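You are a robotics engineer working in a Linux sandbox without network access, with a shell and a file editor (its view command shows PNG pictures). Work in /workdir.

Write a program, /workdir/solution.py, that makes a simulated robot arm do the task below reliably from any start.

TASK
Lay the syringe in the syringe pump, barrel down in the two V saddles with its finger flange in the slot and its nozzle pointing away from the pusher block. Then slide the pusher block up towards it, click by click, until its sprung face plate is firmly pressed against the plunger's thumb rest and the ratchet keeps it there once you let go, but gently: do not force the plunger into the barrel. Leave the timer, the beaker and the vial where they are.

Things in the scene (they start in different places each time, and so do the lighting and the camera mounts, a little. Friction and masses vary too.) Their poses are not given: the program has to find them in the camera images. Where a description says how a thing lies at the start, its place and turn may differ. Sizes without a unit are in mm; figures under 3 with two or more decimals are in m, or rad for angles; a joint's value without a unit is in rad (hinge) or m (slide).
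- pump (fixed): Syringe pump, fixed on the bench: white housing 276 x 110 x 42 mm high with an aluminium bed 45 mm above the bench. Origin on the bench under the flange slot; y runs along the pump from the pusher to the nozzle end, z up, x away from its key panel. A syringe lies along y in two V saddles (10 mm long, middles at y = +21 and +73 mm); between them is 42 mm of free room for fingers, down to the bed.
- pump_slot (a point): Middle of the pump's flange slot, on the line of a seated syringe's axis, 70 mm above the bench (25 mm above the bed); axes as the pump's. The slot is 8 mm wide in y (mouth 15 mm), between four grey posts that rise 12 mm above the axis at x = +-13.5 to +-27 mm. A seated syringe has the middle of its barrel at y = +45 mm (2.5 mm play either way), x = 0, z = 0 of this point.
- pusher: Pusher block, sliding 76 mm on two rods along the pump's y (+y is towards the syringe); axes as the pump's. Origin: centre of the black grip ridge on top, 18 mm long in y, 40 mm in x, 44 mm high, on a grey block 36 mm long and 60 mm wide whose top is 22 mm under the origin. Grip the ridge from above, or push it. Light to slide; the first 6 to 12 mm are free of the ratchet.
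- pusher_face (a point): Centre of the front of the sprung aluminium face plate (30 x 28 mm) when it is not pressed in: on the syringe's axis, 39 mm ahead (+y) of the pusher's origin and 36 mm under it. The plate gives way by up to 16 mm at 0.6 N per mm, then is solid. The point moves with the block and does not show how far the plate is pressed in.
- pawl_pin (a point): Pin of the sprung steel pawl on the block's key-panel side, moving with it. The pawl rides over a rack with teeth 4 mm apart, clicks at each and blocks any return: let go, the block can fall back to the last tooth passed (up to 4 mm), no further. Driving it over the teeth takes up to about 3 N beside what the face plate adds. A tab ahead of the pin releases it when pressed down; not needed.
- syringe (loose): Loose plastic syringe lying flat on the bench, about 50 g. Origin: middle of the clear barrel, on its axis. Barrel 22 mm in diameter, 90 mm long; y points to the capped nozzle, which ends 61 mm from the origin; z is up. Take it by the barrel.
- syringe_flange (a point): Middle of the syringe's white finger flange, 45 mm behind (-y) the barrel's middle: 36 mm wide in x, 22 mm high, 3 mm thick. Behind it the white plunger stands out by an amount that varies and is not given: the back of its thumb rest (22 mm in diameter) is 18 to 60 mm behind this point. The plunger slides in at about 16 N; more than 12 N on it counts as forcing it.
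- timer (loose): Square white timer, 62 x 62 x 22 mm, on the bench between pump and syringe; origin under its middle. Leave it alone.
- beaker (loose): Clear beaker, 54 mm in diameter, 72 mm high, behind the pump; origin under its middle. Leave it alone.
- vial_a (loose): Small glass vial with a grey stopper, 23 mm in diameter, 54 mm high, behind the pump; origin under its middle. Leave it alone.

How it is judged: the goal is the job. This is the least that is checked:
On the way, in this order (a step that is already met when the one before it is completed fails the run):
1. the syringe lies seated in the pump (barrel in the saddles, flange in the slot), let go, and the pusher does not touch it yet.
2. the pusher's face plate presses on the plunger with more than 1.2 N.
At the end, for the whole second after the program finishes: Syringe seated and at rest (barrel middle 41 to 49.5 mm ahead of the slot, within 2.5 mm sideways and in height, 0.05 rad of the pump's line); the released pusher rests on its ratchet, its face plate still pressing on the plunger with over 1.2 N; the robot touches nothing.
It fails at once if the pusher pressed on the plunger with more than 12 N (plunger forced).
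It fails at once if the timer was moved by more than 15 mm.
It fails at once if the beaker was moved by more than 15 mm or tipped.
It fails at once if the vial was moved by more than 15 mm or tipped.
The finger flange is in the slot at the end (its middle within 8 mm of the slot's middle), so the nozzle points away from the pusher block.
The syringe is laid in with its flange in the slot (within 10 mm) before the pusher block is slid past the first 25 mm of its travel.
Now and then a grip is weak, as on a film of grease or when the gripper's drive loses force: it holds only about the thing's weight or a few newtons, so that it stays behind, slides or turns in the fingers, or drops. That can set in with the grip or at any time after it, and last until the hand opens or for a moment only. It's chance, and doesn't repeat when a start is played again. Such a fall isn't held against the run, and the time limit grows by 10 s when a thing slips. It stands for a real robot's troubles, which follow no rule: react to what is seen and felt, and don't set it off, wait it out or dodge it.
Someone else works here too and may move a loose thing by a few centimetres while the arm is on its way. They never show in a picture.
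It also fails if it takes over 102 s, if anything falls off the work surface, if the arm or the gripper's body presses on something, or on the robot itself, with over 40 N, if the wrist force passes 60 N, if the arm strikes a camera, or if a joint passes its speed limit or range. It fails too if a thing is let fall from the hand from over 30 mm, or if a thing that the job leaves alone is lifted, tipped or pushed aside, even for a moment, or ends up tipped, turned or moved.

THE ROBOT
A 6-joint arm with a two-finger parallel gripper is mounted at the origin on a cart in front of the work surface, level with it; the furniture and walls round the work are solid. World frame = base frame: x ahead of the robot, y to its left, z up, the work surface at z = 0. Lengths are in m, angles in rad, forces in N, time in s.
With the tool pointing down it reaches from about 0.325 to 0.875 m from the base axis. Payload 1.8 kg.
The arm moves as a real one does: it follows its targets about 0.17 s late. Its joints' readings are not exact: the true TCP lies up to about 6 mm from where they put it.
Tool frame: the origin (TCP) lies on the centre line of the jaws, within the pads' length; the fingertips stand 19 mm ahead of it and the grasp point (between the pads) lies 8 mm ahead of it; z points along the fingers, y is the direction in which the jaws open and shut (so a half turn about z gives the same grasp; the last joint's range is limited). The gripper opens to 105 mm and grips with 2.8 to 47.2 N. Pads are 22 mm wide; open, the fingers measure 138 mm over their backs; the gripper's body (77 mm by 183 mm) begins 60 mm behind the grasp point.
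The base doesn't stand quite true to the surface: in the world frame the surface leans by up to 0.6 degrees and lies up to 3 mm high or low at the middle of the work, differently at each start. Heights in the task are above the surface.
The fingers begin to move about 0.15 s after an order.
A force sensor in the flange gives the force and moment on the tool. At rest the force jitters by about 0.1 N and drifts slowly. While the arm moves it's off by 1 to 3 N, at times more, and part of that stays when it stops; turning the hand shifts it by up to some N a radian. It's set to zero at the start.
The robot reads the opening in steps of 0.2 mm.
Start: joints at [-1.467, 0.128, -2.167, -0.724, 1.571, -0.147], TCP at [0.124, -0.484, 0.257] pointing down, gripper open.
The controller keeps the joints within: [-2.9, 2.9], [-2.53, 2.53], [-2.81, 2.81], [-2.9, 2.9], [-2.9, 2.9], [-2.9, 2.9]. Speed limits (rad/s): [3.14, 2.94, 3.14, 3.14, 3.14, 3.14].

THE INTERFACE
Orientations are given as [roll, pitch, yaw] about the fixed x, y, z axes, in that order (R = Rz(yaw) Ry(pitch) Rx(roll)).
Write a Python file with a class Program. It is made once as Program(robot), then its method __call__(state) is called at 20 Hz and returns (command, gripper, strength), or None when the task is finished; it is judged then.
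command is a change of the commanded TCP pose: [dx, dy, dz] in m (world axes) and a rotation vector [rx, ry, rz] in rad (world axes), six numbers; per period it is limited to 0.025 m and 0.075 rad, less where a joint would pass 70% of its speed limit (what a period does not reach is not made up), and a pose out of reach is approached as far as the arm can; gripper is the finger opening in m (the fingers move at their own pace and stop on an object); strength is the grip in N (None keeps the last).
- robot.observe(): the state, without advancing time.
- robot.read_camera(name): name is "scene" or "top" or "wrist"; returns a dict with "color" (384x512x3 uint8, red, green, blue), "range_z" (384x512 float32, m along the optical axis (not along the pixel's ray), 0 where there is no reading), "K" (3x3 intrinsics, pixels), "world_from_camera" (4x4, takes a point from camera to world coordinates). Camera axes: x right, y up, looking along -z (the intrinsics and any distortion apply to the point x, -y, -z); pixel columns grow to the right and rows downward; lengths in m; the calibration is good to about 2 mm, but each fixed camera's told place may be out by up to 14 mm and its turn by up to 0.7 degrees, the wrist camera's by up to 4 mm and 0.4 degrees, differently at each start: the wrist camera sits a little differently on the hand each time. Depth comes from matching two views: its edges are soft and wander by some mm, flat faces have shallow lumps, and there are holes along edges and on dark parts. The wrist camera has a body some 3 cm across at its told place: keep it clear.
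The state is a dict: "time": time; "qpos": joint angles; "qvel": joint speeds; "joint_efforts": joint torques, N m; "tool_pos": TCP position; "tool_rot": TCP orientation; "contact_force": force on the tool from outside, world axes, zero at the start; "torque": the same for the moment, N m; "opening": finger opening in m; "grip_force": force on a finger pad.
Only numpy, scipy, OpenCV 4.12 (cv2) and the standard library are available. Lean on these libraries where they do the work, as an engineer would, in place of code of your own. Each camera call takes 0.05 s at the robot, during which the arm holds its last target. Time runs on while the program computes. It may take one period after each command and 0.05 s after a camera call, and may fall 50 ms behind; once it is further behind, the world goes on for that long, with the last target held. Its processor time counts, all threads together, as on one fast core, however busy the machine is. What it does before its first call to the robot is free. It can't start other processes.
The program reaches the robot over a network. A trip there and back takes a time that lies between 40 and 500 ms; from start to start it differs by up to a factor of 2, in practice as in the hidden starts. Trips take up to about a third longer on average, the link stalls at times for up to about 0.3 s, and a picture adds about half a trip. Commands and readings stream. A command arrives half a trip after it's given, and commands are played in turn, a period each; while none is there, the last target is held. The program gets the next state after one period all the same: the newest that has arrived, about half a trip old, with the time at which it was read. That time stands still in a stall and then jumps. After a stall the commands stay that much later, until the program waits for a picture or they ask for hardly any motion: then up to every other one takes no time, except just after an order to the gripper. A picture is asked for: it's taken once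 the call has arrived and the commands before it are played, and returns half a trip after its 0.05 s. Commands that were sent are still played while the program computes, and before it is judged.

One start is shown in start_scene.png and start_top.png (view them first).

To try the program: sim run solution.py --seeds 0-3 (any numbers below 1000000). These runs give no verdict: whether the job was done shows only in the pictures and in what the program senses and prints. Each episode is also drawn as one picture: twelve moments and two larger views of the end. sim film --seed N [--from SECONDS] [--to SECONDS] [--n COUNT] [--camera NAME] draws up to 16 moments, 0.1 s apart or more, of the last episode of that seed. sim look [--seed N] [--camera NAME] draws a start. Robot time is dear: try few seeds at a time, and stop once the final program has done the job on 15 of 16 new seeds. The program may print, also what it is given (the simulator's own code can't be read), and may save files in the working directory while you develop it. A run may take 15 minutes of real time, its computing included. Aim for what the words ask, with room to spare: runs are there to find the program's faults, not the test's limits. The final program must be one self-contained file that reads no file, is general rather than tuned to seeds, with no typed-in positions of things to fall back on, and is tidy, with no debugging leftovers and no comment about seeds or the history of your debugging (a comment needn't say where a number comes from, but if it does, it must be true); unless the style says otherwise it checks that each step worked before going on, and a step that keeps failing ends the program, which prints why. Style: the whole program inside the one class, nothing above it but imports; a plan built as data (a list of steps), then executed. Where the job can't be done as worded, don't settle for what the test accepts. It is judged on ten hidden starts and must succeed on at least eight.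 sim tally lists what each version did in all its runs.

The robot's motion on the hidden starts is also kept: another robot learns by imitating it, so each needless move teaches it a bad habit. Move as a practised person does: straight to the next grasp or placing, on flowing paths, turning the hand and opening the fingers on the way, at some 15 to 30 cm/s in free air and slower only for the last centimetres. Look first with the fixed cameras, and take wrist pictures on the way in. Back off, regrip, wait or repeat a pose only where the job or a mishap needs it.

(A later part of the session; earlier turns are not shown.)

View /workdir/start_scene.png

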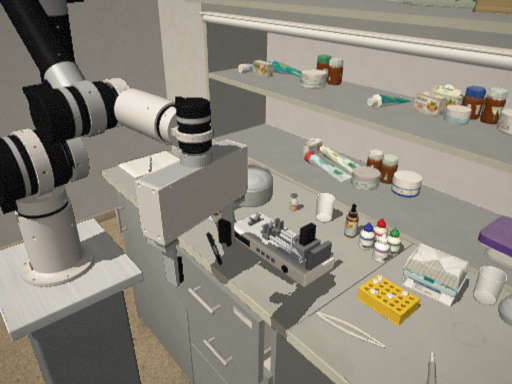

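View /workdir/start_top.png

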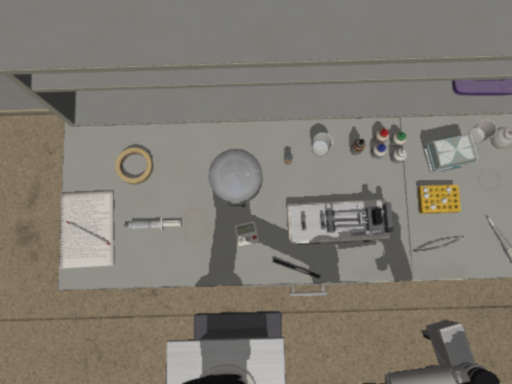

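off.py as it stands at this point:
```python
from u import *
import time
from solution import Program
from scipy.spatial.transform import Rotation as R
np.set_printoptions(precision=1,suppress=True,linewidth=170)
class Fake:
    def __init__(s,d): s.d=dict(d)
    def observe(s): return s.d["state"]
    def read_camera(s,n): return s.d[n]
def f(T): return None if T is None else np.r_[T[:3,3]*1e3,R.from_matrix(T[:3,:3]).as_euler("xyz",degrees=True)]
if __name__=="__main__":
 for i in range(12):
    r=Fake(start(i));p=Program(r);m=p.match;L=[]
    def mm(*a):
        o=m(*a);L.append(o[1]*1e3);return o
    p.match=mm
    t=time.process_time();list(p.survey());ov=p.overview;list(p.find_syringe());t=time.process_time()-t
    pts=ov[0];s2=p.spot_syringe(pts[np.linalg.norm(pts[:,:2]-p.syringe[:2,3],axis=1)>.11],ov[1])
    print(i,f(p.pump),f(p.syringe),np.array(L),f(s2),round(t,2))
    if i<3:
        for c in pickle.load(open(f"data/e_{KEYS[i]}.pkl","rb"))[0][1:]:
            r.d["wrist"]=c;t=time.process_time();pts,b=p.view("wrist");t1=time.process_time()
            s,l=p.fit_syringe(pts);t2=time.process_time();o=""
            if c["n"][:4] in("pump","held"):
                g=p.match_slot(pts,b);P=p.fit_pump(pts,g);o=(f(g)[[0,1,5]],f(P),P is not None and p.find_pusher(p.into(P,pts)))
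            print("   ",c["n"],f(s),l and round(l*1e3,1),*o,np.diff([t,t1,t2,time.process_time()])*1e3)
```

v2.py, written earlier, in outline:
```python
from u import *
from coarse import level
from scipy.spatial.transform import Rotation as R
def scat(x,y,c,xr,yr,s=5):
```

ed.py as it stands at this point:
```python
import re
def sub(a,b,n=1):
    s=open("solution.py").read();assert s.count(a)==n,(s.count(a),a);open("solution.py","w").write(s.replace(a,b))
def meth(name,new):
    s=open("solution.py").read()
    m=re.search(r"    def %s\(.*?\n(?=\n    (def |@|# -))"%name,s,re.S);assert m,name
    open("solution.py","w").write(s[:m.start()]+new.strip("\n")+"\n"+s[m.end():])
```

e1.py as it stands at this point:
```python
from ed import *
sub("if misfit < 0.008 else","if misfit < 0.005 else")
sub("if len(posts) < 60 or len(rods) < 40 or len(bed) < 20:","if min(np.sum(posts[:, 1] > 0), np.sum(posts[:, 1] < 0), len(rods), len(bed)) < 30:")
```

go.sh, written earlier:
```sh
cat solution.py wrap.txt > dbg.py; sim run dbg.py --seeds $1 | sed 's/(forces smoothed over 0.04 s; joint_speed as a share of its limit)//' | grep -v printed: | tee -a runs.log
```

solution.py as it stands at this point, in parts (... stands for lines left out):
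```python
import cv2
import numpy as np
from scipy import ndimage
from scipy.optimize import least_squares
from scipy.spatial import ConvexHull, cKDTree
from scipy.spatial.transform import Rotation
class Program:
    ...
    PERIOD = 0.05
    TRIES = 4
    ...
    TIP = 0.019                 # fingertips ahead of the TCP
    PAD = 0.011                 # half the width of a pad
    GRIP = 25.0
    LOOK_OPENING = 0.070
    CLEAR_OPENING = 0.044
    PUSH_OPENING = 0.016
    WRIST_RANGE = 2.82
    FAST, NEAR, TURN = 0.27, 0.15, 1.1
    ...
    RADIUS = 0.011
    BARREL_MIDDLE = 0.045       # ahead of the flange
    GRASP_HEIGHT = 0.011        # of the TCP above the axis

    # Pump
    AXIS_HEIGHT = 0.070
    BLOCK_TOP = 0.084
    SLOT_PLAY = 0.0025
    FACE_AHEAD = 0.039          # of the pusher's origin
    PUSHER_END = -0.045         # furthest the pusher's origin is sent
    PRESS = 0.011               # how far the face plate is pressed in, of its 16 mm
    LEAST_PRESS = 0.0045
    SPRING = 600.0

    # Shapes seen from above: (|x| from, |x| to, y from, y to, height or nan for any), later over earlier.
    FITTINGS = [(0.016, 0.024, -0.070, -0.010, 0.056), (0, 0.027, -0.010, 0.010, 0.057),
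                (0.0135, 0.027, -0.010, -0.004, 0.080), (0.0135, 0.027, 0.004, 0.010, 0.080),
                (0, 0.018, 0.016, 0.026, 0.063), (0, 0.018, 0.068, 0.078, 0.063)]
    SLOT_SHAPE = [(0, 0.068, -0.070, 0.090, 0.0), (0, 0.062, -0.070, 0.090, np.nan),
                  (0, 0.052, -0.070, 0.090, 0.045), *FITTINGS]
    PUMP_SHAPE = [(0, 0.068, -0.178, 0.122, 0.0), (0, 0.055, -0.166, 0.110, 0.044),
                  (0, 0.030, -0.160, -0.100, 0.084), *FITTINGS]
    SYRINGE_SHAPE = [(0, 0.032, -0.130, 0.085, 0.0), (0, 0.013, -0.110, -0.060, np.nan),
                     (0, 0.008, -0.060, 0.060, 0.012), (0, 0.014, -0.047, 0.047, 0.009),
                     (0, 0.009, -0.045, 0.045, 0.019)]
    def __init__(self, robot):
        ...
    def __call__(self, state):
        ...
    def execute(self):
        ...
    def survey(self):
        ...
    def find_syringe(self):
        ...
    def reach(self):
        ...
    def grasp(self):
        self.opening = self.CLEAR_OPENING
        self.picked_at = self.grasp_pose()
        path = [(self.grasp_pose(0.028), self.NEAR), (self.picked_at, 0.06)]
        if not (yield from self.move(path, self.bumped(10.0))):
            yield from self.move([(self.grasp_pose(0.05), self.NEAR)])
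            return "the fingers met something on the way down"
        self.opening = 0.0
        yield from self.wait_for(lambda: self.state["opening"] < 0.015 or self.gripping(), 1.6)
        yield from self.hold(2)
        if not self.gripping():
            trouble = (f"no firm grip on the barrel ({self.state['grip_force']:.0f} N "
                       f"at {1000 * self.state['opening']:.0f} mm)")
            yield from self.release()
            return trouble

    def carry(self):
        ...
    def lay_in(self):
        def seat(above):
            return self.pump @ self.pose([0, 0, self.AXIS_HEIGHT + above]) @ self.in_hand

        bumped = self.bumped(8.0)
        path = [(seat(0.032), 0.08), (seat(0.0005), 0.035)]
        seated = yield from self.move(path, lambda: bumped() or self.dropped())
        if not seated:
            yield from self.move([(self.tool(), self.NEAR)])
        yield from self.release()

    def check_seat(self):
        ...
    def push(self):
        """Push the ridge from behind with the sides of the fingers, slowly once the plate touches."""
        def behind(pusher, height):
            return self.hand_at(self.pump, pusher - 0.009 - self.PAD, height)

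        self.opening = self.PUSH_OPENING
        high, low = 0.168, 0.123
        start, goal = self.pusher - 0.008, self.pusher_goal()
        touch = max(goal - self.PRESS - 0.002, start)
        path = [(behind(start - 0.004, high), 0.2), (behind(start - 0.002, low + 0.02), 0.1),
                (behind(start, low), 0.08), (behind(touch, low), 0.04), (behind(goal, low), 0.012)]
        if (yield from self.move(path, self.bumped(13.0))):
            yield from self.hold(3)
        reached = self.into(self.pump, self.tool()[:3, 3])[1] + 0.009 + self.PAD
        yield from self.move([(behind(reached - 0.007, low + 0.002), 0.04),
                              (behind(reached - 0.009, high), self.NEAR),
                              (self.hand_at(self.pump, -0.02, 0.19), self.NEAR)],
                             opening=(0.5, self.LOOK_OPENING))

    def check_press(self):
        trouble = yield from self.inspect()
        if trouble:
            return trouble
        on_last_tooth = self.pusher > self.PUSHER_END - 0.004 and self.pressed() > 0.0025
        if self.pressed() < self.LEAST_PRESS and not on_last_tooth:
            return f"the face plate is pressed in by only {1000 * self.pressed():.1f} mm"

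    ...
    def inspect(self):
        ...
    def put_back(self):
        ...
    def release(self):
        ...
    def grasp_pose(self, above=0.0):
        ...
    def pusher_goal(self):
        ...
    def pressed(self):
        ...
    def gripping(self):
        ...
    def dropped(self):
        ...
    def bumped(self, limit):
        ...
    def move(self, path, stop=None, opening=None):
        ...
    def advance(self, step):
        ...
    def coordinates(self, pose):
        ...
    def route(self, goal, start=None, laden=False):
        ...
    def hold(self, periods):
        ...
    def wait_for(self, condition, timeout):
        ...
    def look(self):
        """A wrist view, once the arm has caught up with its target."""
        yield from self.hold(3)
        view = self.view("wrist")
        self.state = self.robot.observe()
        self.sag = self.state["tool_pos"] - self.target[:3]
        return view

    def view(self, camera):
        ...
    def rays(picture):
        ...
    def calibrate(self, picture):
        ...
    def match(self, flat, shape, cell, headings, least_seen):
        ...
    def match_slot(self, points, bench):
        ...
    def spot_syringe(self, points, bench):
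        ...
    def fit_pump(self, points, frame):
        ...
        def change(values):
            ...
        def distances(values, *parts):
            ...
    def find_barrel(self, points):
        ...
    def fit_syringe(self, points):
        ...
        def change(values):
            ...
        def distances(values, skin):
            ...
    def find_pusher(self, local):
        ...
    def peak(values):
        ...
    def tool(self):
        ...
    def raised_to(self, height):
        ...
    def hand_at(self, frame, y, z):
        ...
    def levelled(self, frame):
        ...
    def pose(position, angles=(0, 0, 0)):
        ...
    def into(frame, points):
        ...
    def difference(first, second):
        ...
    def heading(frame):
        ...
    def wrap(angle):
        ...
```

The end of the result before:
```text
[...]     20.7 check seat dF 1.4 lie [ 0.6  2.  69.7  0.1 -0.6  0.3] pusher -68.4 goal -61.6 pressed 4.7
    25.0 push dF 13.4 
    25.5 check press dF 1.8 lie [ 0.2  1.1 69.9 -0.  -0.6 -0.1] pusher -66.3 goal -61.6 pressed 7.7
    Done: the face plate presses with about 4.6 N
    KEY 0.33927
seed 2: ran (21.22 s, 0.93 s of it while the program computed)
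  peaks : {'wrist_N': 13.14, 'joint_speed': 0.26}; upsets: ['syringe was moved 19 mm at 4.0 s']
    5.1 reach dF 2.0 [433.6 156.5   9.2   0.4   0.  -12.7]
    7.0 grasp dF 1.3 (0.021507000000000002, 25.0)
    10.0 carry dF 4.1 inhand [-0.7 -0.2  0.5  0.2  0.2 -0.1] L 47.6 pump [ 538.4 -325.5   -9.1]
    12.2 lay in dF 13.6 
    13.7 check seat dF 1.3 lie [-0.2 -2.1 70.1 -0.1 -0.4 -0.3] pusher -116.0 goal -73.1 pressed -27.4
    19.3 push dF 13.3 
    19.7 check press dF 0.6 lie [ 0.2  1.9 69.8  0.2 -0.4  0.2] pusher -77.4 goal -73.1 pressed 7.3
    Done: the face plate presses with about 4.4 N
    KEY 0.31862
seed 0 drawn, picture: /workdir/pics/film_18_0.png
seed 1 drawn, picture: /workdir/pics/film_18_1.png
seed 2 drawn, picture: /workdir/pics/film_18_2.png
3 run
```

```bash
cd /workdir; cat > tr.py <<'E'
from off import *
import sys
k=sys.argv[1];k=KEYS[int(k)] if k.isdigit() else k
pics,log,info=pickle.load(open(f"data/r_{k}.pkl","rb"))
P=info[-1][1]
for st,t,w,n in log[::int(sys.argv[3]) if len(sys.argv)>3 else 1]:
    if n in sys.argv[2].split(","): print(n,"%.2f"%st["time"],"cmd",Program.into(P,t)*1e3,"is",Program.into(P,st["tool_pos"])*1e3,"F",st["contact_force"]@P[:3,:3],"%.1f %.1f"%(st["opening"]*1e3,st["grip_force"]))
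E
python3 tr.py 1 "lay in"; python3 tr.py 1 push 2 | head -62
```

View /workdir/pics/film_18_0.png

```text
lay in 8.99 cmd [-10.2  62.7 124.8] is [ -7.3  82.8 130.6] F [-0.5 -0.8 -0.8] 21.5 25.0
lay in 9.54 cmd [-10.1  62.4 124.6] is [-10.1  62.4 126.5] F [ 0.   0.4 -0.5] 21.5 25.0
lay in 9.59 cmd [ -9.7  61.9 124.1] is [-10.1  62.4 126.2] F [-0.1  0.3 -0.3] 21.5 25.0
lay in 9.63 cmd [ -9.1  60.8 123.1] is [-10.2  62.3 126.1] F [ 0.2  0.4 -0.6] 21.5 25.0
lay in 9.68 cmd [ -8.1  59.1 121.6] is [-10.2  62.3 126.1] F [-0.2  0.3 -0.4] 21.5 25.0
lay in 9.75 cmd [ -6.8  57.  119.7] is [-10.3  62.3 125.9] F [-0.1  0.2  0.1] 21.5 25.0
lay in 9.80 cmd [ -5.3  54.6 117.5] is [-10.2  62.2 125.9] F [-0.4  0.3 -0. ] 21.5 25.0
lay in 9.82 cmd [ -3.8  52.  115.2] is [-10.2  62.2 125.9] F [-0.3  0.3 -0.2] 21.5 25.0
lay in 9.90 cmd [ -2.4  49.7 112.8] is [-10.1  61.9 125.7] F [-0.4  0.2 -0.2] 21.5 25.0
lay in 9.94 cmd [ -1.3  47.8 110.6] is [ -9.8  61.5 125.5] F [-0.5  0.5 -0.4] 21.5 25.0
lay in 9.97 cmd [ -0.4  46.5 108.5] is [ -9.5  61.  125.3] F [-0.4  0.5 -0.5] 21.5 25.0
lay in 10.04 cmd [  0.1  45.6 106.5] is [ -8.4  59.5 124.1] F [ 0.1 -0.2  0.1] 21.5 25.0
lay in 10.10 cmd [  0.3  45.2 104.7] is [ -7.2  57.5 122.4] F [ 0.   0.3 -0.3] 21.5 25.0
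lay in 10.15 cmd [  0.4  45.  102.9] is [ -5.9  55.5 120.5] F [-0.1  0.1  0.5] 21.5 25.0
lay in 10.19 cmd [  0.5  45.  101.1] is [ -4.7  53.8 118.5] F [0.1 0.7 0.2] 21.5 25.0
lay in 10.25 cmd [ 0.5 45.  99.4] is [ -3.2  51.4 115.4] F [-0.1 -0.1 -0.1] 21.5 25.0
lay in 10.29 cmd [ 0.5 45.  97.6] is [ -2.2  49.8 113.2] F [ 0.7 -0.6 -0.2] 21.5 25.0
lay in 10.34 cmd [ 0.5 45.  95.9] is [ -1.4  48.3 110.7] F [ 0.3 -0.6 -0.3] 21.5 25.0
lay in 10.39 cmd [ 0.5 45.  94.1] is [ -1.   47.2 108.1] F [-0.1 -0.2 -0.5] 21.5 25.0
lay in 10.45 cmd [ 0.5 45.  92.4] is [ -0.9  46.6 105.2] F [0.1 0.2 0.4] 21.5 25.0
lay in 10.50 cmd [ 0.5 45.  90.6] is [ -1.   46.6 102.8] F [ 0.1  0.1 -0.8] 21.5 25.0
lay in 10.54 cmd [ 0.4 45.  88.9] is [ -0.9  46.3 101.6] F [-0.4 -0.1 -0.8] 21.5 25.0
lay in 10.57 cmd [ 0.4 45.  87.1] is [ -0.6  46.  100.8] F [-0.3  0.  -0.6] 21.5 25.0
lay in 10.62 cmd [ 0.4 45.  85.4] is [-0.3 45.5 99.7] F [ 0.3 -0.3 -0.8] 21.5 25.0
lay in 10.64 cmd [ 0.4 45.  83.6] is [-0.2 45.4 99.3] F [-0.1 -0.4 -0.5] 21.5 25.0
lay in 10.69 cmd [ 0.4 45.  82. ] is [ 0.  45.1 97.9] F [-0.3 -0.3 -0.4] 21.5 25.0
lay in 10.77 cmd [ 0.4 45.  80.5] is [ 0.3 44.7 95.7] F [-0.3 -0.1 -0.5] 21.5 25.0
lay in 10.79 cmd [ 0.4 45.  79.3] is [ 0.4 44.6 94.9] F [-0.1  0.2 -0. ] 21.5 25.0
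lay in 10.84 cmd [ 0.4 45.  78.4] is [ 0.5 44.4 93.3] F [-0.3  0.2 -0.1] 21.5 25.0
lay in 10.94 cmd [ 0.4 45.  77.8] is [ 0.8 44.1 90. ] F [-0.1  0.3  0.1] 21.5 25.0
lay in 10.99 cmd [ 0.4 45.  77.6] is [ 0.9 44.  88.3] F [ 0.2 -0.3 -0.3] 21.5 25.0
lay in 11.04 cmd [ 0.4 45.  77.5] is [ 0.9 43.9 86.7] F [-0.5 -0.3 -0.2] 21.5 25.0
lay in 11.09 cmd [ 0.4 45.  77.4] is [ 1.  43.9 85. ] F [-0.5 -0.3 -0.3] 21.5 25.0
lay in 11.15 cmd [ 0.4 45.  77.4] is [ 1.  43.8 83.2] F [-0.1 -0.1 -0.8] 21.5 25.0
lay in 11.20 cmd [ 0.4 45.  77.4] is [ 1.  43.8 81.8] F [-0.1 -0.1 -0.2] 21.5 25.0
lay in 11.24 cmd [ 0.4 45.  77.4] is [ 1.  43.8 80.8] F [-0.3  0.2 -0.7] 21.5 25.0
lay in 11.30 cmd [ 0.4 45.  77.4] is [ 0.9 43.5 80.1] F [-7.4  3.7  8.5] 21.5 25.0
lay in 11.33 cmd [ 0.4 45.  77.4] is [ 0.8 43.3 79.9] F [-10.4   5.9  12. ] 21.5 25.0
lay in 11.38 cmd [ 0.4 45.  77.4] is [ 0.8 43.3 79.9] F [-12.4   8.8  15.2] 21.5 25.0
lay in 11.42 cmd [ 0.4 45.  77.4] is [ 0.8 43.3 79.9] F [-13.4   9.3  14.7] 21.5 25.0
lay in 11.47 cmd [ 0.4 45.  77.4] is [ 0.8 43.3 79.9] F [-13.1   9.5  14.4] 21.5 25.0
lay in 11.53 cmd [ 0.4 45.  77.4] is [ 1.  43.3 79.8] F [-0.4 -0.3  0.7] 25.5 0.0
push 13.23 cmd [  0.3   9.  157.4] is [ -0.   10.2 157.3] F [-0.2 -0.   0.1] 44.0 0.0
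push 13.37 cmd [  0.3   2.8 157.8] is [  0.2   9.9 157.8] F [0.2 0.1 0.3] 44.0 0.0
push 13.43 cmd [  0.4 -10.9 158.8] is [  0.2   9.9 157.9] F [-0.1  0.3  0.1] 44.0 0.0
push 13.56 cmd [  0.4 -29.8 160. ] is [  0.4   9.6 158.2] F [-0.2  0.2  0. ] 43.2 0.0
push 13.66 cmd [  0.5 -49.8 161.4] is [  0.6   6.9 159.9] F [ 0.2  0.6 -0.3] 29.3 0.0
push 13.77 cmd [  0.6 -69.7 162.7] is [  1.2  -2.6 164.6] F [0.5 0.5 0.1] 17.5 0.0
push 13.84 cmd [  0.6 -89.7 164.1] is [  1.5 -12.8 166. ] F [-0.   0.4 -0.7] 16.3 0.0
push 13.94 cmd [   0.7 -109.6  165.5] is [  1.3 -29.  166.2] F [-0.2  0.6 -0.2] 16.1 0.0
push 14.07 cmd [   0.8 -128.7  166.3] is [  1.2 -52.7 167.3] F [-0.5 -0.4  0.4] 16.1 0.0
push 14.16 cmd [   0.8 -142.9  164.5] is [  1.2 -70.8 168.5] F [0.3 0.7 1.1] 16.1 0.0
push 14.26 cmd [   0.9 -149.3  158.5] is [  1.2 -90.7 170. ] F [-0.8 -0.7  1.1] 16.1 0.0
push 14.36 cmd [   0.9 -150.1  149.7] is [   1.2 -109.6  171.1] F [-0.8  0.3  0.3] 16.1 0.0
push 14.47 cmd [   0.9 -149.3  140.6] is [   1.2 -128.9  171.8] F [-0.2  1.  -0.1] 16.1 0.0
push 14.56 cmd [   0.9 -148.4  132.6] is [   1.  -141.3  169.8] F [-0.1  0.3  0.1] 16.1 0.0
push 14.66 cmd [   0.9 -146.7  126.8] is [   0.6 -148.1  162.9] F [ 0.1 -0.7  0.7] 16.1 0.0
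push 14.76 cmd [   0.9 -143.9  124. ] is [  -0.  -148.5  151.6] F [ 0.1  0.5 -0.8] 16.1 0.0
push 14.83 cmd [   0.9 -140.1  123.3] is [   0.9 -150.1  146. ] F [0.  0.2 0.1] 16.1 0.0
push 14.97 cmd [   0.8 -136.2  123.3] is [   1.8 -151.5  137.5] F [-0.2 -0.6  0.6] 16.1 0.0
push 15.06 cmd [   0.8 -132.2  123.3] is [   0.5 -149.3  130.6] F [ 0.3  0.2 -0.2] 16.1 0.0
push 15.11 cmd [   0.8 -128.2  123.3] is [  -0.3 -147.9  127.9] F [-0.3 -0.9 -0.1] 16.1 0.0
push 15.26 cmd [   0.8 -124.2  123.3] is [  -2.9 -143.5  122.5] F [-0.4 -0.3 -0.4] 16.1 0.0
push 15.37 cmd [   0.8 -120.2  123.3] is [  -3.  -138.5  119.1] F [-0.5 -1.9  0.8] 16.1 0.5
push 15.47 cmd [   0.8 -116.2  123.3] is [  -1.7 -133.9  119.8] F [-0.6 -1.2 -0.7] 16.1 0.3
push 15.53 cmd [   0.8 -112.2  123.3] is [  -0.8 -131.1  121.4] F [-0.5 -0.5 -0.8] 16.1 0.3
push 15.65 cmd [   0.8 -108.2  123.3] is [   0.1 -126.3  123.4] F [-0.8 -2.3 -2.5] 16.1 1.1
push 15.75 cmd [   0.8 -104.2  123.3] is [   0.3 -122.2  123.8] F [-0.7 -1.4 -2.1] 16.1 1.0
push 15.86 cmd [   0.8 -100.2  123.3] is [   0.4 -118.3  123.9] F [-1.1 -1.9 -1.6] 16.1 1.0
push 15.96 cmd [  0.8 -96.9 123.3] is [   0.5 -114.4  124. ] F [-0.9 -2.3 -1.4] 16.1 1.0
push 16.07 cmd [  0.8 -94.5 123.3] is [   0.6 -110.1  124.1] F [-1.  -3.  -2.5] 16.1 1.2
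push 16.14 cmd [  0.8 -93.  123.3] is [   0.6 -107.   124.1] F [-1.6 -0.9 -0.6] 16.1 0.0
push 16.25 cmd [  0.8 -91.8 123.3] is [   0.7 -102.7  124.2] F [-0.2 -2.  -1.6] 16.1 1.1
push 16.36 cmd [  0.8 -90.6 123.3] is [  0.8 -98.9 124.3] F [ 0.6 -0.5 -0.9] 16.1 0.7
push 16.45 cmd [  0.8 -89.4 123.3] is [  0.8 -96.4 124.4] F [ 0.6 -2.7 -2.6] 16.1 1.3
push 16.52 cmd [  0.8 -88.2 123.3] is [  0.8 -95.1 124.4] F [-0.6 -2.3 -1.2] 16.1 1.1
push 16.67 cmd [  0.8 -87.  123.3] is [  0.8 -93.  124.5] F [ 0.9 -3.7 -2.3] 16.1 1.7
push 16.75 cmd [  0.8 -85.8 123.3] is [  0.8 -92.1 124.5] F [ 1.2 -4.1 -2. ] 16.1 2.0
push 16.87 cmd [  0.8 -84.6 123.3] is [  0.8 -90.7 124.5] F [ 2.1 -4.8 -2.5] 16.1 2.3
push 16.95 cmd [  0.8 -83.4 123.3] is [  0.7 -89.7 124.5] F [ 2.  -5.8 -2.9] 16.1 2.7
push 17.07 cmd [  0.8 -82.6 123.3] is [  0.7 -88.4 124.5] F [ 2.6 -6.6 -4.1] 16.1 3.1
push 17.16 cmd [  0.8 -82.2 123.3] is [  0.7 -87.4 124.5] F [ 3.5 -7.  -4.1] 16.1 3.5
push 17.24 cmd [  0.8 -82.1 123.3] is [  0.7 -86.4 124.5] F [ 3.6 -7.4 -4.9] 16.1 3.6
push 17.34 cmd [  0.8 -82.1 123.3] is [  0.7 -85.3 124.5] F [ 3.7 -8.5 -5.9] 16.1 4.0
push 17.45 cmd [  0.8 -82.1 123.3] is [  0.7 -84.3 124.5] F [ 4.3 -8.6 -5.4] 16.1 4.3
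push 17.52 cmd [  0.8 -82.3 123.3] is [  0.7 -83.9 124.5] F [ 4.7 -9.4 -6.1] 16.1 4.5
push 17.66 cmd [  0.8 -83.5 123.6] is [  0.7 -83.4 124.5] F [ 4.4 -9.5 -6.5] 16.1 4.6
push 17.75 cmd [  0.8 -86.1 124.5] is [  0.7 -83.4 124.5] F [ 5.  -9.9 -5.9] 16.1 4.6
push 17.86 cmd [  0.8 -89.1 128.3] is [  0.7 -83.4 124.6] F [ 4.8 -9.4 -6.2] 16.1 4.6
push 17.95 cmd [  0.8 -91.2 137.1] is [  0.7 -83.4 124.5] F [ 4.7 -9.3 -6. ] 16.1 4.6
push 18.06 cmd [  0.8 -91.8 150. ] is [  0.7 -83.4 124.5] F [ 5.  -9.5 -6. ] 16.1 4.6
push 18.16 cmd [  0.8 -88.8 162.3] is [  0.7 -83.5 124.5] F [ 2.5 -7.9 -7.6] 16.1 3.7
push 18.23 cmd [  0.8 -80.2 170.7] is [  0.8 -83.7 124.7] F [ 0.2 -7.6 -8. ] 16.1 3.6
push 18.35 cmd [  0.8 -67.3 176.1] is [  1.4 -84.6 130.5] F [-0.2 -6.6 -7.6] 16.1 3.3
push 18.43 cmd [  0.8 -53.  180.4] is [  1.8 -85.3 139.8] F [-0.6 -6.4 -6.1] 22.5 2.9
push 18.57 cmd [  0.8 -39.1 184.7] is [  1.6 -84.6 158.2] F [-1.  -0.2  0.1] 46.0 0.0
push 18.66 cmd [  0.8 -27.9 188. ] is [  1.9 -83.  172. ] F [-0.  -1.5  0.8] 63.1 0.0
push 18.76 cmd [  0.8 -22.  189.8] is [  1.2 -71.8 178.7] F [-0.2 -0.6  0.8] 69.1 0.0
push 18.85 cmd [  0.8 -20.5 190.3] is [  0.6 -58.2 181.7] F [0.7 0.4 0.4] 69.9 0.0
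push 20.36 cmd [  0.   10.3 159.6] is [  0.6   4.5 169.9] F [-0.6  0.5  0.1] 69.9 0.0
push 20.90 cmd [  0.    7.2 159.7] is [ -0.    9.8 160.8] F [-0.1 -0.9  0.3] 69.9 0.0
push 20.99 cmd [ -0.   -2.8 160.4] is [ -0.1   9.8 160.7] F [ 0.1 -0.5  0. ] 69.9 0.0
push 21.09 cmd [ -0.  -19.7 161.4] is [ -0.1   9.9 160.6] F [-0.  -0.4  0.3] 69.9 0.0
push 21.19 cmd [ -0.1 -39.4 162.6] is [ -0.1   9.9 160.2] F [ 0.1 -0.2  0.5] 65.9 0.0
Exception ignored on flushing sys.stdout:
BrokenPipeError: [Errno 32] Broken pipe
```

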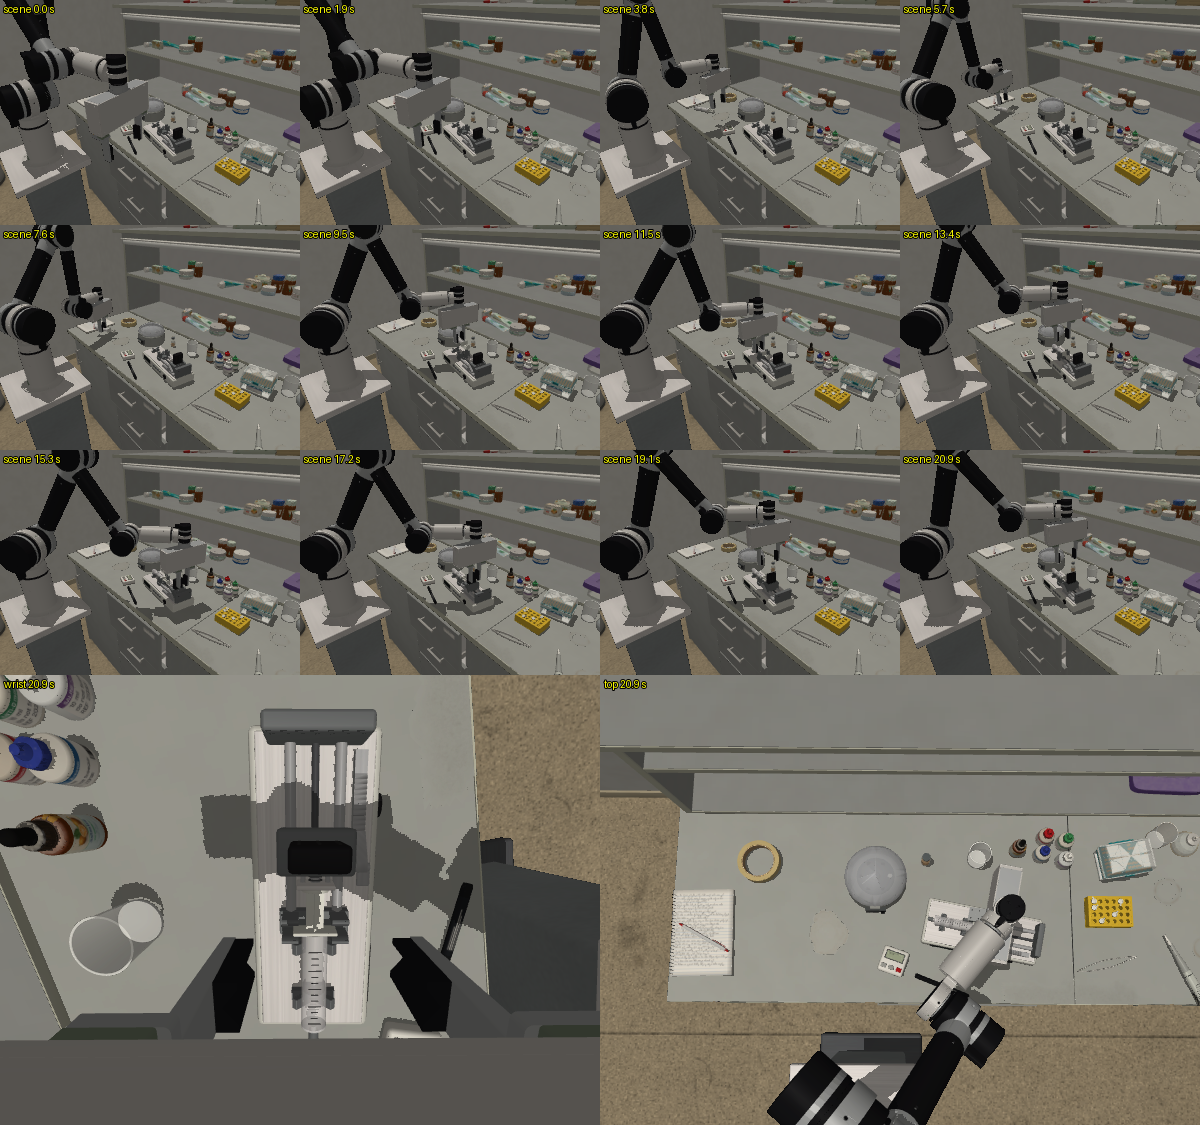

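```bash
cd /workdir; cat > fp.py <<'E'
from off import *
from v2 import scat
import sys
out=[]
for k in sys.argv[1:]:
    k=KEYS[int(k)] if k.isdigit() else k
    pics,log,info=pickle.load(open(f"data/r_{k}.pkl","rb"));P=info[-1][1]
    L=[l[0] for l in log if l[3]=="push"]
    q=np.array([Program.into(P,s["tool_pos"])*1e3 for s in L]);F=np.array([s["contact_force"]@P[:3,:3] for s in L]);F-=F[:15].mean(0)
    im=np.full((300,1500,3),255,np.uint8)
    X=lambda y:int((y+130)*16);Y=lambda f:int(270-f*18)
    for g in range(-130,-36,5): cv2.line(im,(X(g),0),(X(g),300),(220,220,220));cv2.putText(im,str(g),(X(g),295),0,.4,(0,0,0))
    for g in range(0,15,2): cv2.line(im,(0,Y(g)),(1500,Y(g)),(220,220,220));cv2.putText(im,str(g),(0,Y(g)),0,.4,(0,0,0))
    for i in range(1,len(q)):
        if q[i,2]<135:
            cv2.line(im,(X(q[i-1,1]+20),Y(-F[i-1,1])),(X(q[i,1]+20),Y(-F[i,1])),(0,0,200));cv2.circle(im,(X(q[i,1]+20),Y(-F[i,1])),2,(0,0,200),-1)
            cv2.circle(im,(X(q[i,1]+20),Y(-F[i,2])),1,(200,0,0),-1)
    cv2.putText(im,k,(50,20),0,.6,(0,0,0));out.append(im)
cv2.imwrite("a.png",np.vstack(out))
E
python3 fp.py 0 1 2; cat > v5.py <<'E'
from off import *
from v2 import scat,cm
import sys
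out=[];ims=[]
for k in sys.argv[1:]:
    k=KEYS[int(k)] if k.isdigit() else k
    pics,log,info=pickle.load(open(f"data/r_{k}.pkl","rb"));P=info[-1][1]
    p=Program(Fake(dict(state=log[0][0],wrist=pics[-1])));p.camera_fix=info[-1][3]
    q=p.into(P,p.view("wrist")[0])*1e3;q=q[(abs(q[:,0])<30)&(q[:,2]>50)]
    out.append(np.hstack([scat(q[:,1],q[:,2],cm(abs(q[:,0]),0,30),(-120,30),(60,140),6),cv2.resize(pics[-1]["color"][110:230,215:325,::-1],None,fx=4,fy=4,interpolation=cv2.INTER_CUBIC)]))
cv2.imwrite("b.png",np.vstack(out))
E
python3 v5.py 0 1 2
```

View /workdir/a.png

View /workdir/b.png

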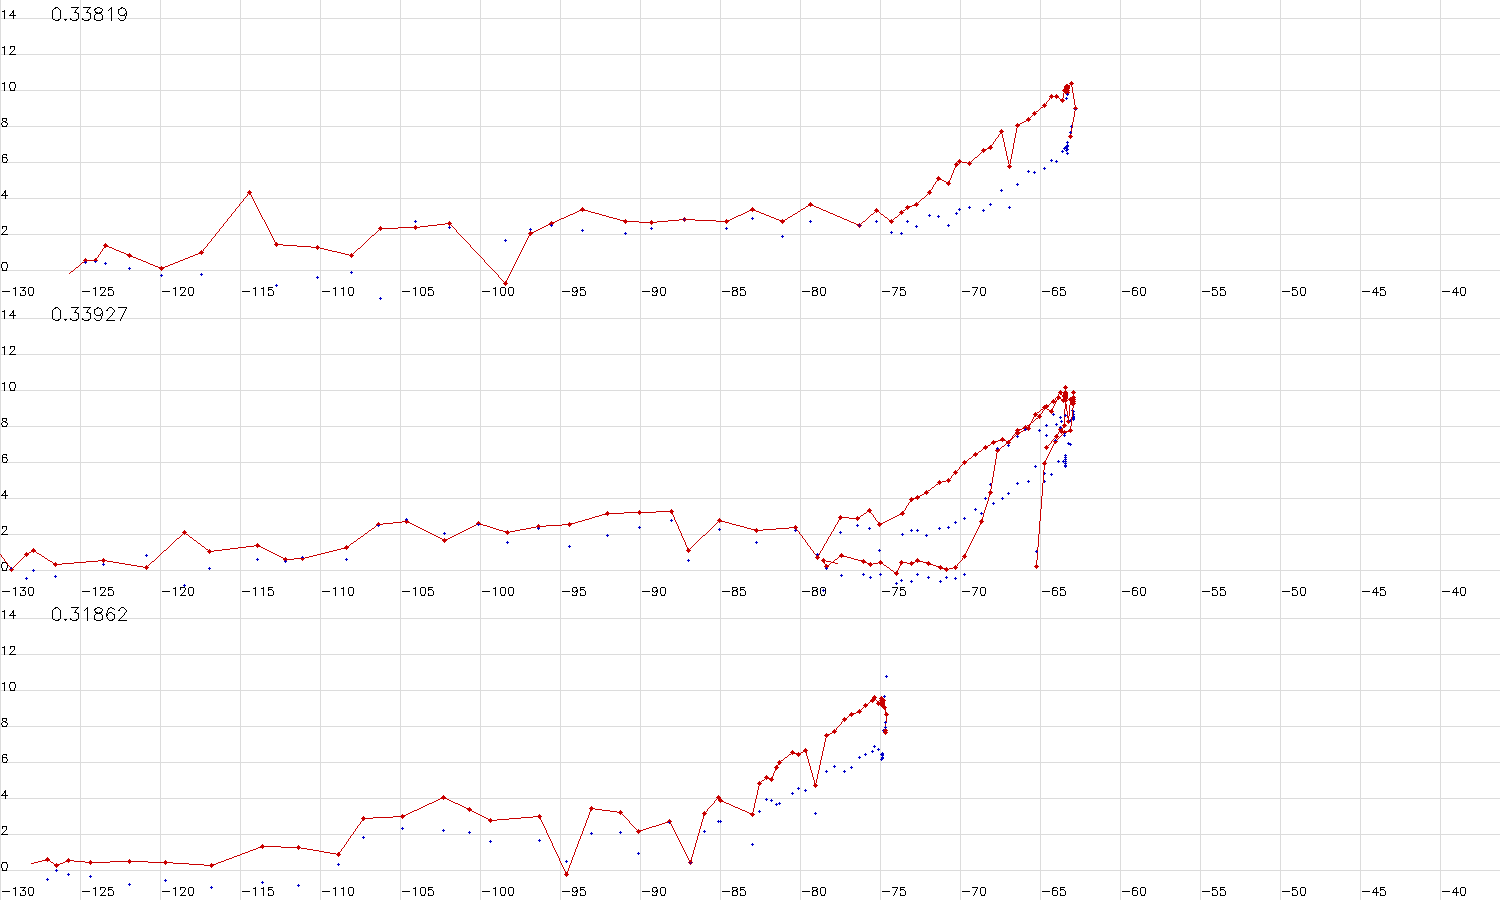

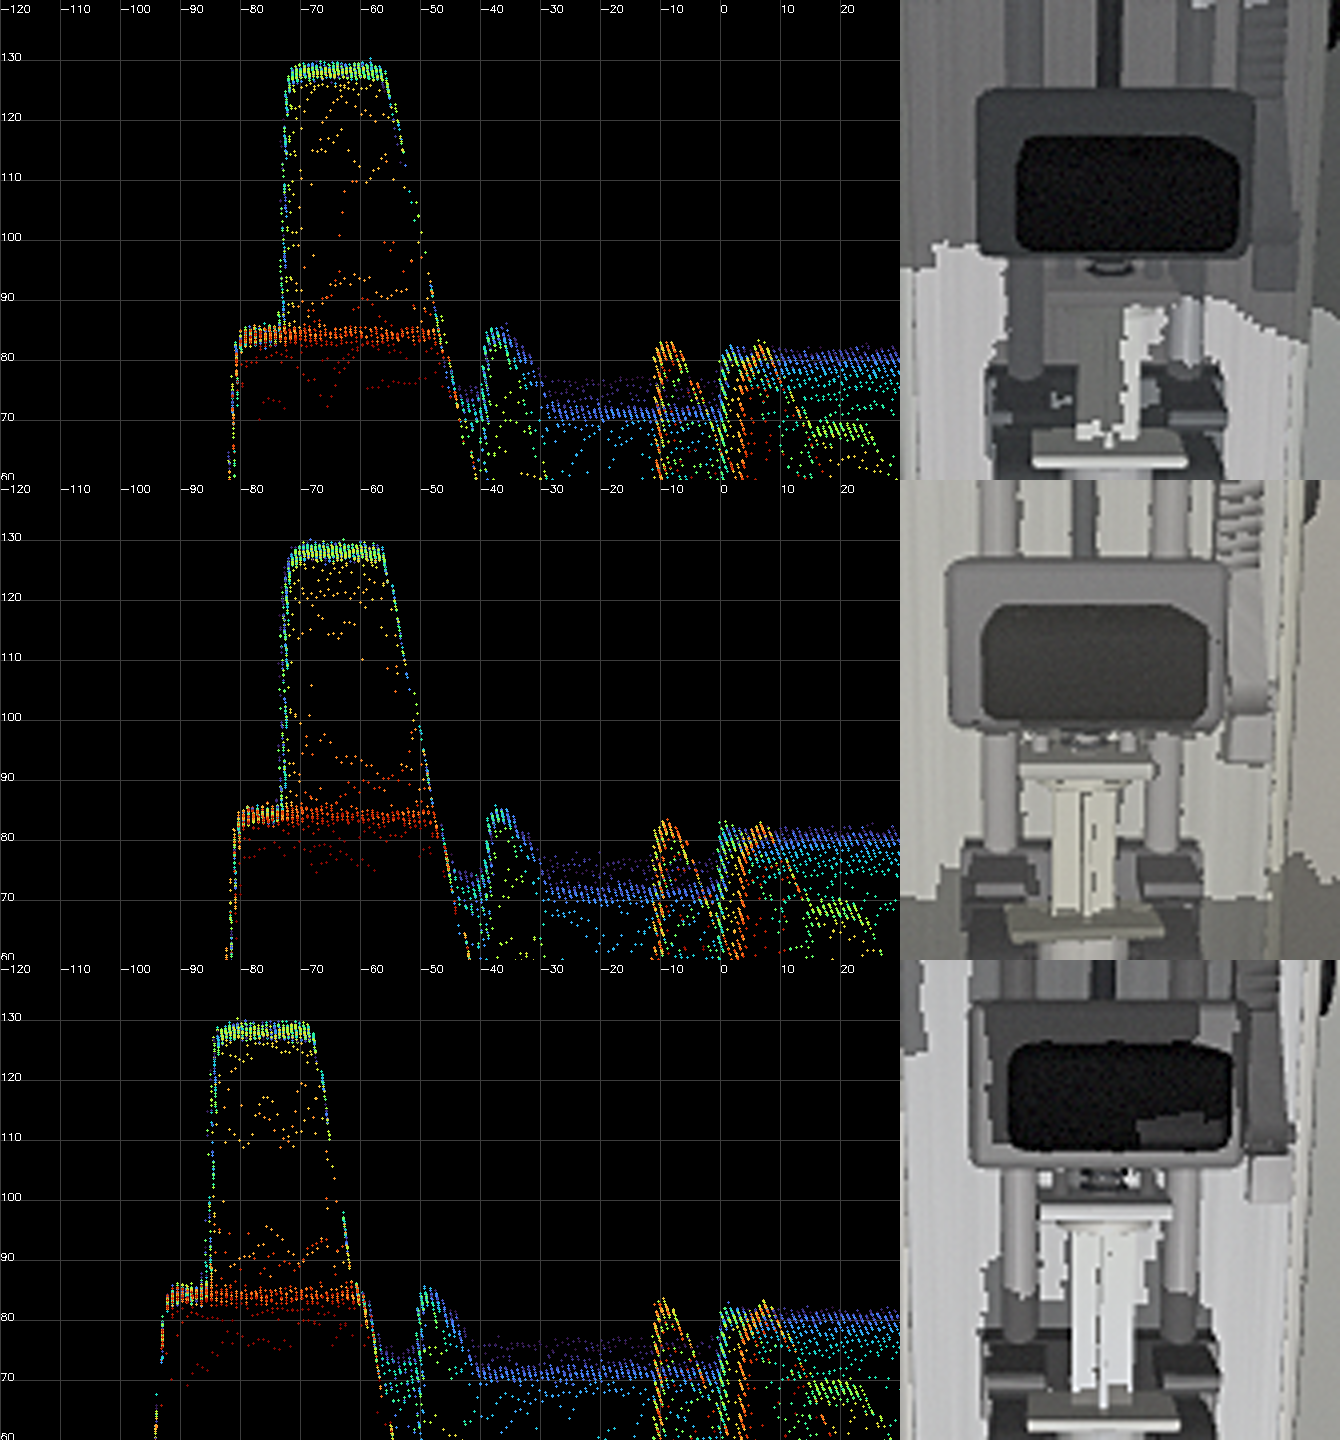

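```bash
cd /workdir; cat > e1.py <<'E'
from ed import *
sub('''        self.sag = self.state["tool_pos"] - self.target[:3]
''','')
sub('''            yield from self.release()
            return trouble
''','''            yield from self.release()
            return trouble
        self.sag = np.clip(self.state["tool_pos"] - self.target[:3], -0.0015, 0.0015)
''')
sub("PUSHER_END = -0.045         # furthest the pusher's origin is sent","PUSHER_END = -0.044         # y of the pusher's origin at the end of its travel")
sub("PRESS = 0.011  ","PRESS = 0.0115 ")
sub("LEAST_PRESS = 0.0045","LEAST_PRESS = 0.004")
sub('''        if (yield from self.move(path, self.bumped(13.0))):
            yield from self.hold(3)
        reached = self.into(self.pump, self.tool()[:3, 3])[1] + 0.009 + self.PAD
        yield from self.move([(behind(reached - 0.007, low + 0.002), 0.04),
                              (behind(reached - 0.009, high), self.NEAR),''','''        if (yield from self.move(path, self.bumped(13.0, self.pump[:3, 1]))):
            yield from self.hold(2)
        reached = self.into(self.pump, self.target)[1] + 0.009 + self.PAD
        yield from self.move([(behind(reached - 0.011, low + 0.002), 0.035),
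                              (behind(reached - 0.013, high), self.NEAR),''')
sub("opening=(0.5, self.LOOK_OPENING)","opening=(0.7, self.LOOK_OPENING)")
meth("bumped",'''
    def bumped(self, limit, direction=(0, 0, 1)):
        """A test for whether the force along a direction has changed by more than limit from now."""
        rest = np.array(self.state["contact_force"])
        return lambda: abs((self.state["contact_force"] - rest) @ direction) > limit
''')
sub('''        on_last_tooth = self.pusher > self.PUSHER_END - 0.004 and self.pressed() > 0.0025
        if self.pressed() < self.LEAST_PRESS and not on_last_tooth:''','''        if self.pressed() < self.LEAST_PRESS:''')
E
python3 e1.py; sh go.sh 3-5; cat > v6.py <<'E'
from off import *
from v2 import scat,cm
import sys
k=sys.argv[1];k=KEYS[int(k)] if k.isdigit() else k
pics,log,info=pickle.load(open(f"data/r_{k}.pkl","rb"));i=[x for x in info if x[0]=="reach"][0]
p=Program(Fake(dict(state=log[0][0],wrist=pics[i[4]-1])));p.camera_fix=i[3]
q=p.into(i[2],p.view("wrist")[0])*1e3-[0,45,-11];q=q[(q[:,2]>5)];s=q[abs(q[:,1])<40]
cv2.imwrite("b.png",np.vstack([scat(s[:,0],s[:,2],cm(abs(s[:,1]),0,40),(-60,200),(0,130),4),scat(q[:,0],q[:,1],cm(q[:,2],0,120),(-60,200),(-80,80),4)]))
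E
python3 v6.py 5
```

View /workdir/b.png

```text
seed 3: ran (21.57 s, 0.96 s of it while the program computed)
  peaks : {'wrist_N': 12.86, 'joint_speed': 0.28}; upsets: ['syringe was moved 25 mm at 3.6 s']
    4.9 reach dF 2.5 [454.  206.7   6.    0.4   0.  -20.1]
    6.9 grasp dF 1.6 (0.021507000000000002, 25.0)
    10.0 carry dF 2.5 inhand [ 1.2  3.9 -0.4  0.1  0.2 -0.2] L 28.3 pump [ 459.  -295.2    2.2]
    12.2 lay in dF 7.6 
    13.7 check seat dF 1.4 lie [ 0.3 -3.3 70.  -0.1  0.5  0.3] pusher -118.4 goal -53.3 pressed -47.9
    19.6 push dF 13.8 
    20.1 check press dF 1.2 lie [-0.1  1.4 69.9  0.   0.5 -0.2] pusher -58.3 goal -53.3 pressed 7.6
    Done: the face plate presses with about 4.5 N
    KEY 0.32144
seed 4: ran (20.62 s, 0.88 s of it while the program computed)
  peaks : {'wrist_N': 17.16, 'joint_speed': 0.29}
    4.5 reach dF 2.5 [435.9  58.1  11.5  -0.2  -0.  -13.8]
    6.3 grasp dF 2.2 (0.021507000000000002, 25.0)
    8.9 carry dF 4.2 inhand [-0.7  0.2 -1.7  0.3  0.1 -0.1] L 22.6 pump [ 497.9 -309.1   -9.1]
    11.1 lay in dF 18.8 
    12.7 check seat dF 1.9 lie [ 0.1 -1.6 69.8  0.1 -0.5 -0.2] pusher -116.5 goal -47.6 pressed -53.4
    18.7 push dF 12.9 
    19.2 check press dF 0.9 lie [ 0.2  2.  69.7  0.3 -0.5  0.4] pusher -53.9 goal -47.6 pressed 5.7
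    Done: the face plate presses with about 3.4 N
    KEY 0.33974
seed 5: stopped at 5.98 s: the arm or the gripper's body pressed on something with over 40 N (gripper body/arm wrist3 on mini_centrifuge_c8) (5.98 s, 0.59 s of it while the program computed)
  peaks : {'wrist_N': 42.11, 'joint_speed': 0.32}
    4.5 reach dF 3.6 [451.4  10.8   8.2   0.5   0.  -34.6]
seed 3 drawn, picture: /workdir/pics/film_21_3.png
seed 4 drawn, picture: /workdir/pics/film_21_4.png
seed 5 drawn, picture: /workdir/pics/film_21_5.png
3 run
Traceback (most recent call last):
  File "/workdir/v6.py", line 5, in <module>
    pics,log,info=pickle.load(open(f"data/r_{k}.pkl","rb"));i=[x for x in info if x[0]=="reach"][0]
                              ~~~~^^^^^^^^^^^^^^^^^^^^^^^^
FileNotFoundError: [Errno 2] No such file or directory: 'data/r_0.30886.pkl'
```

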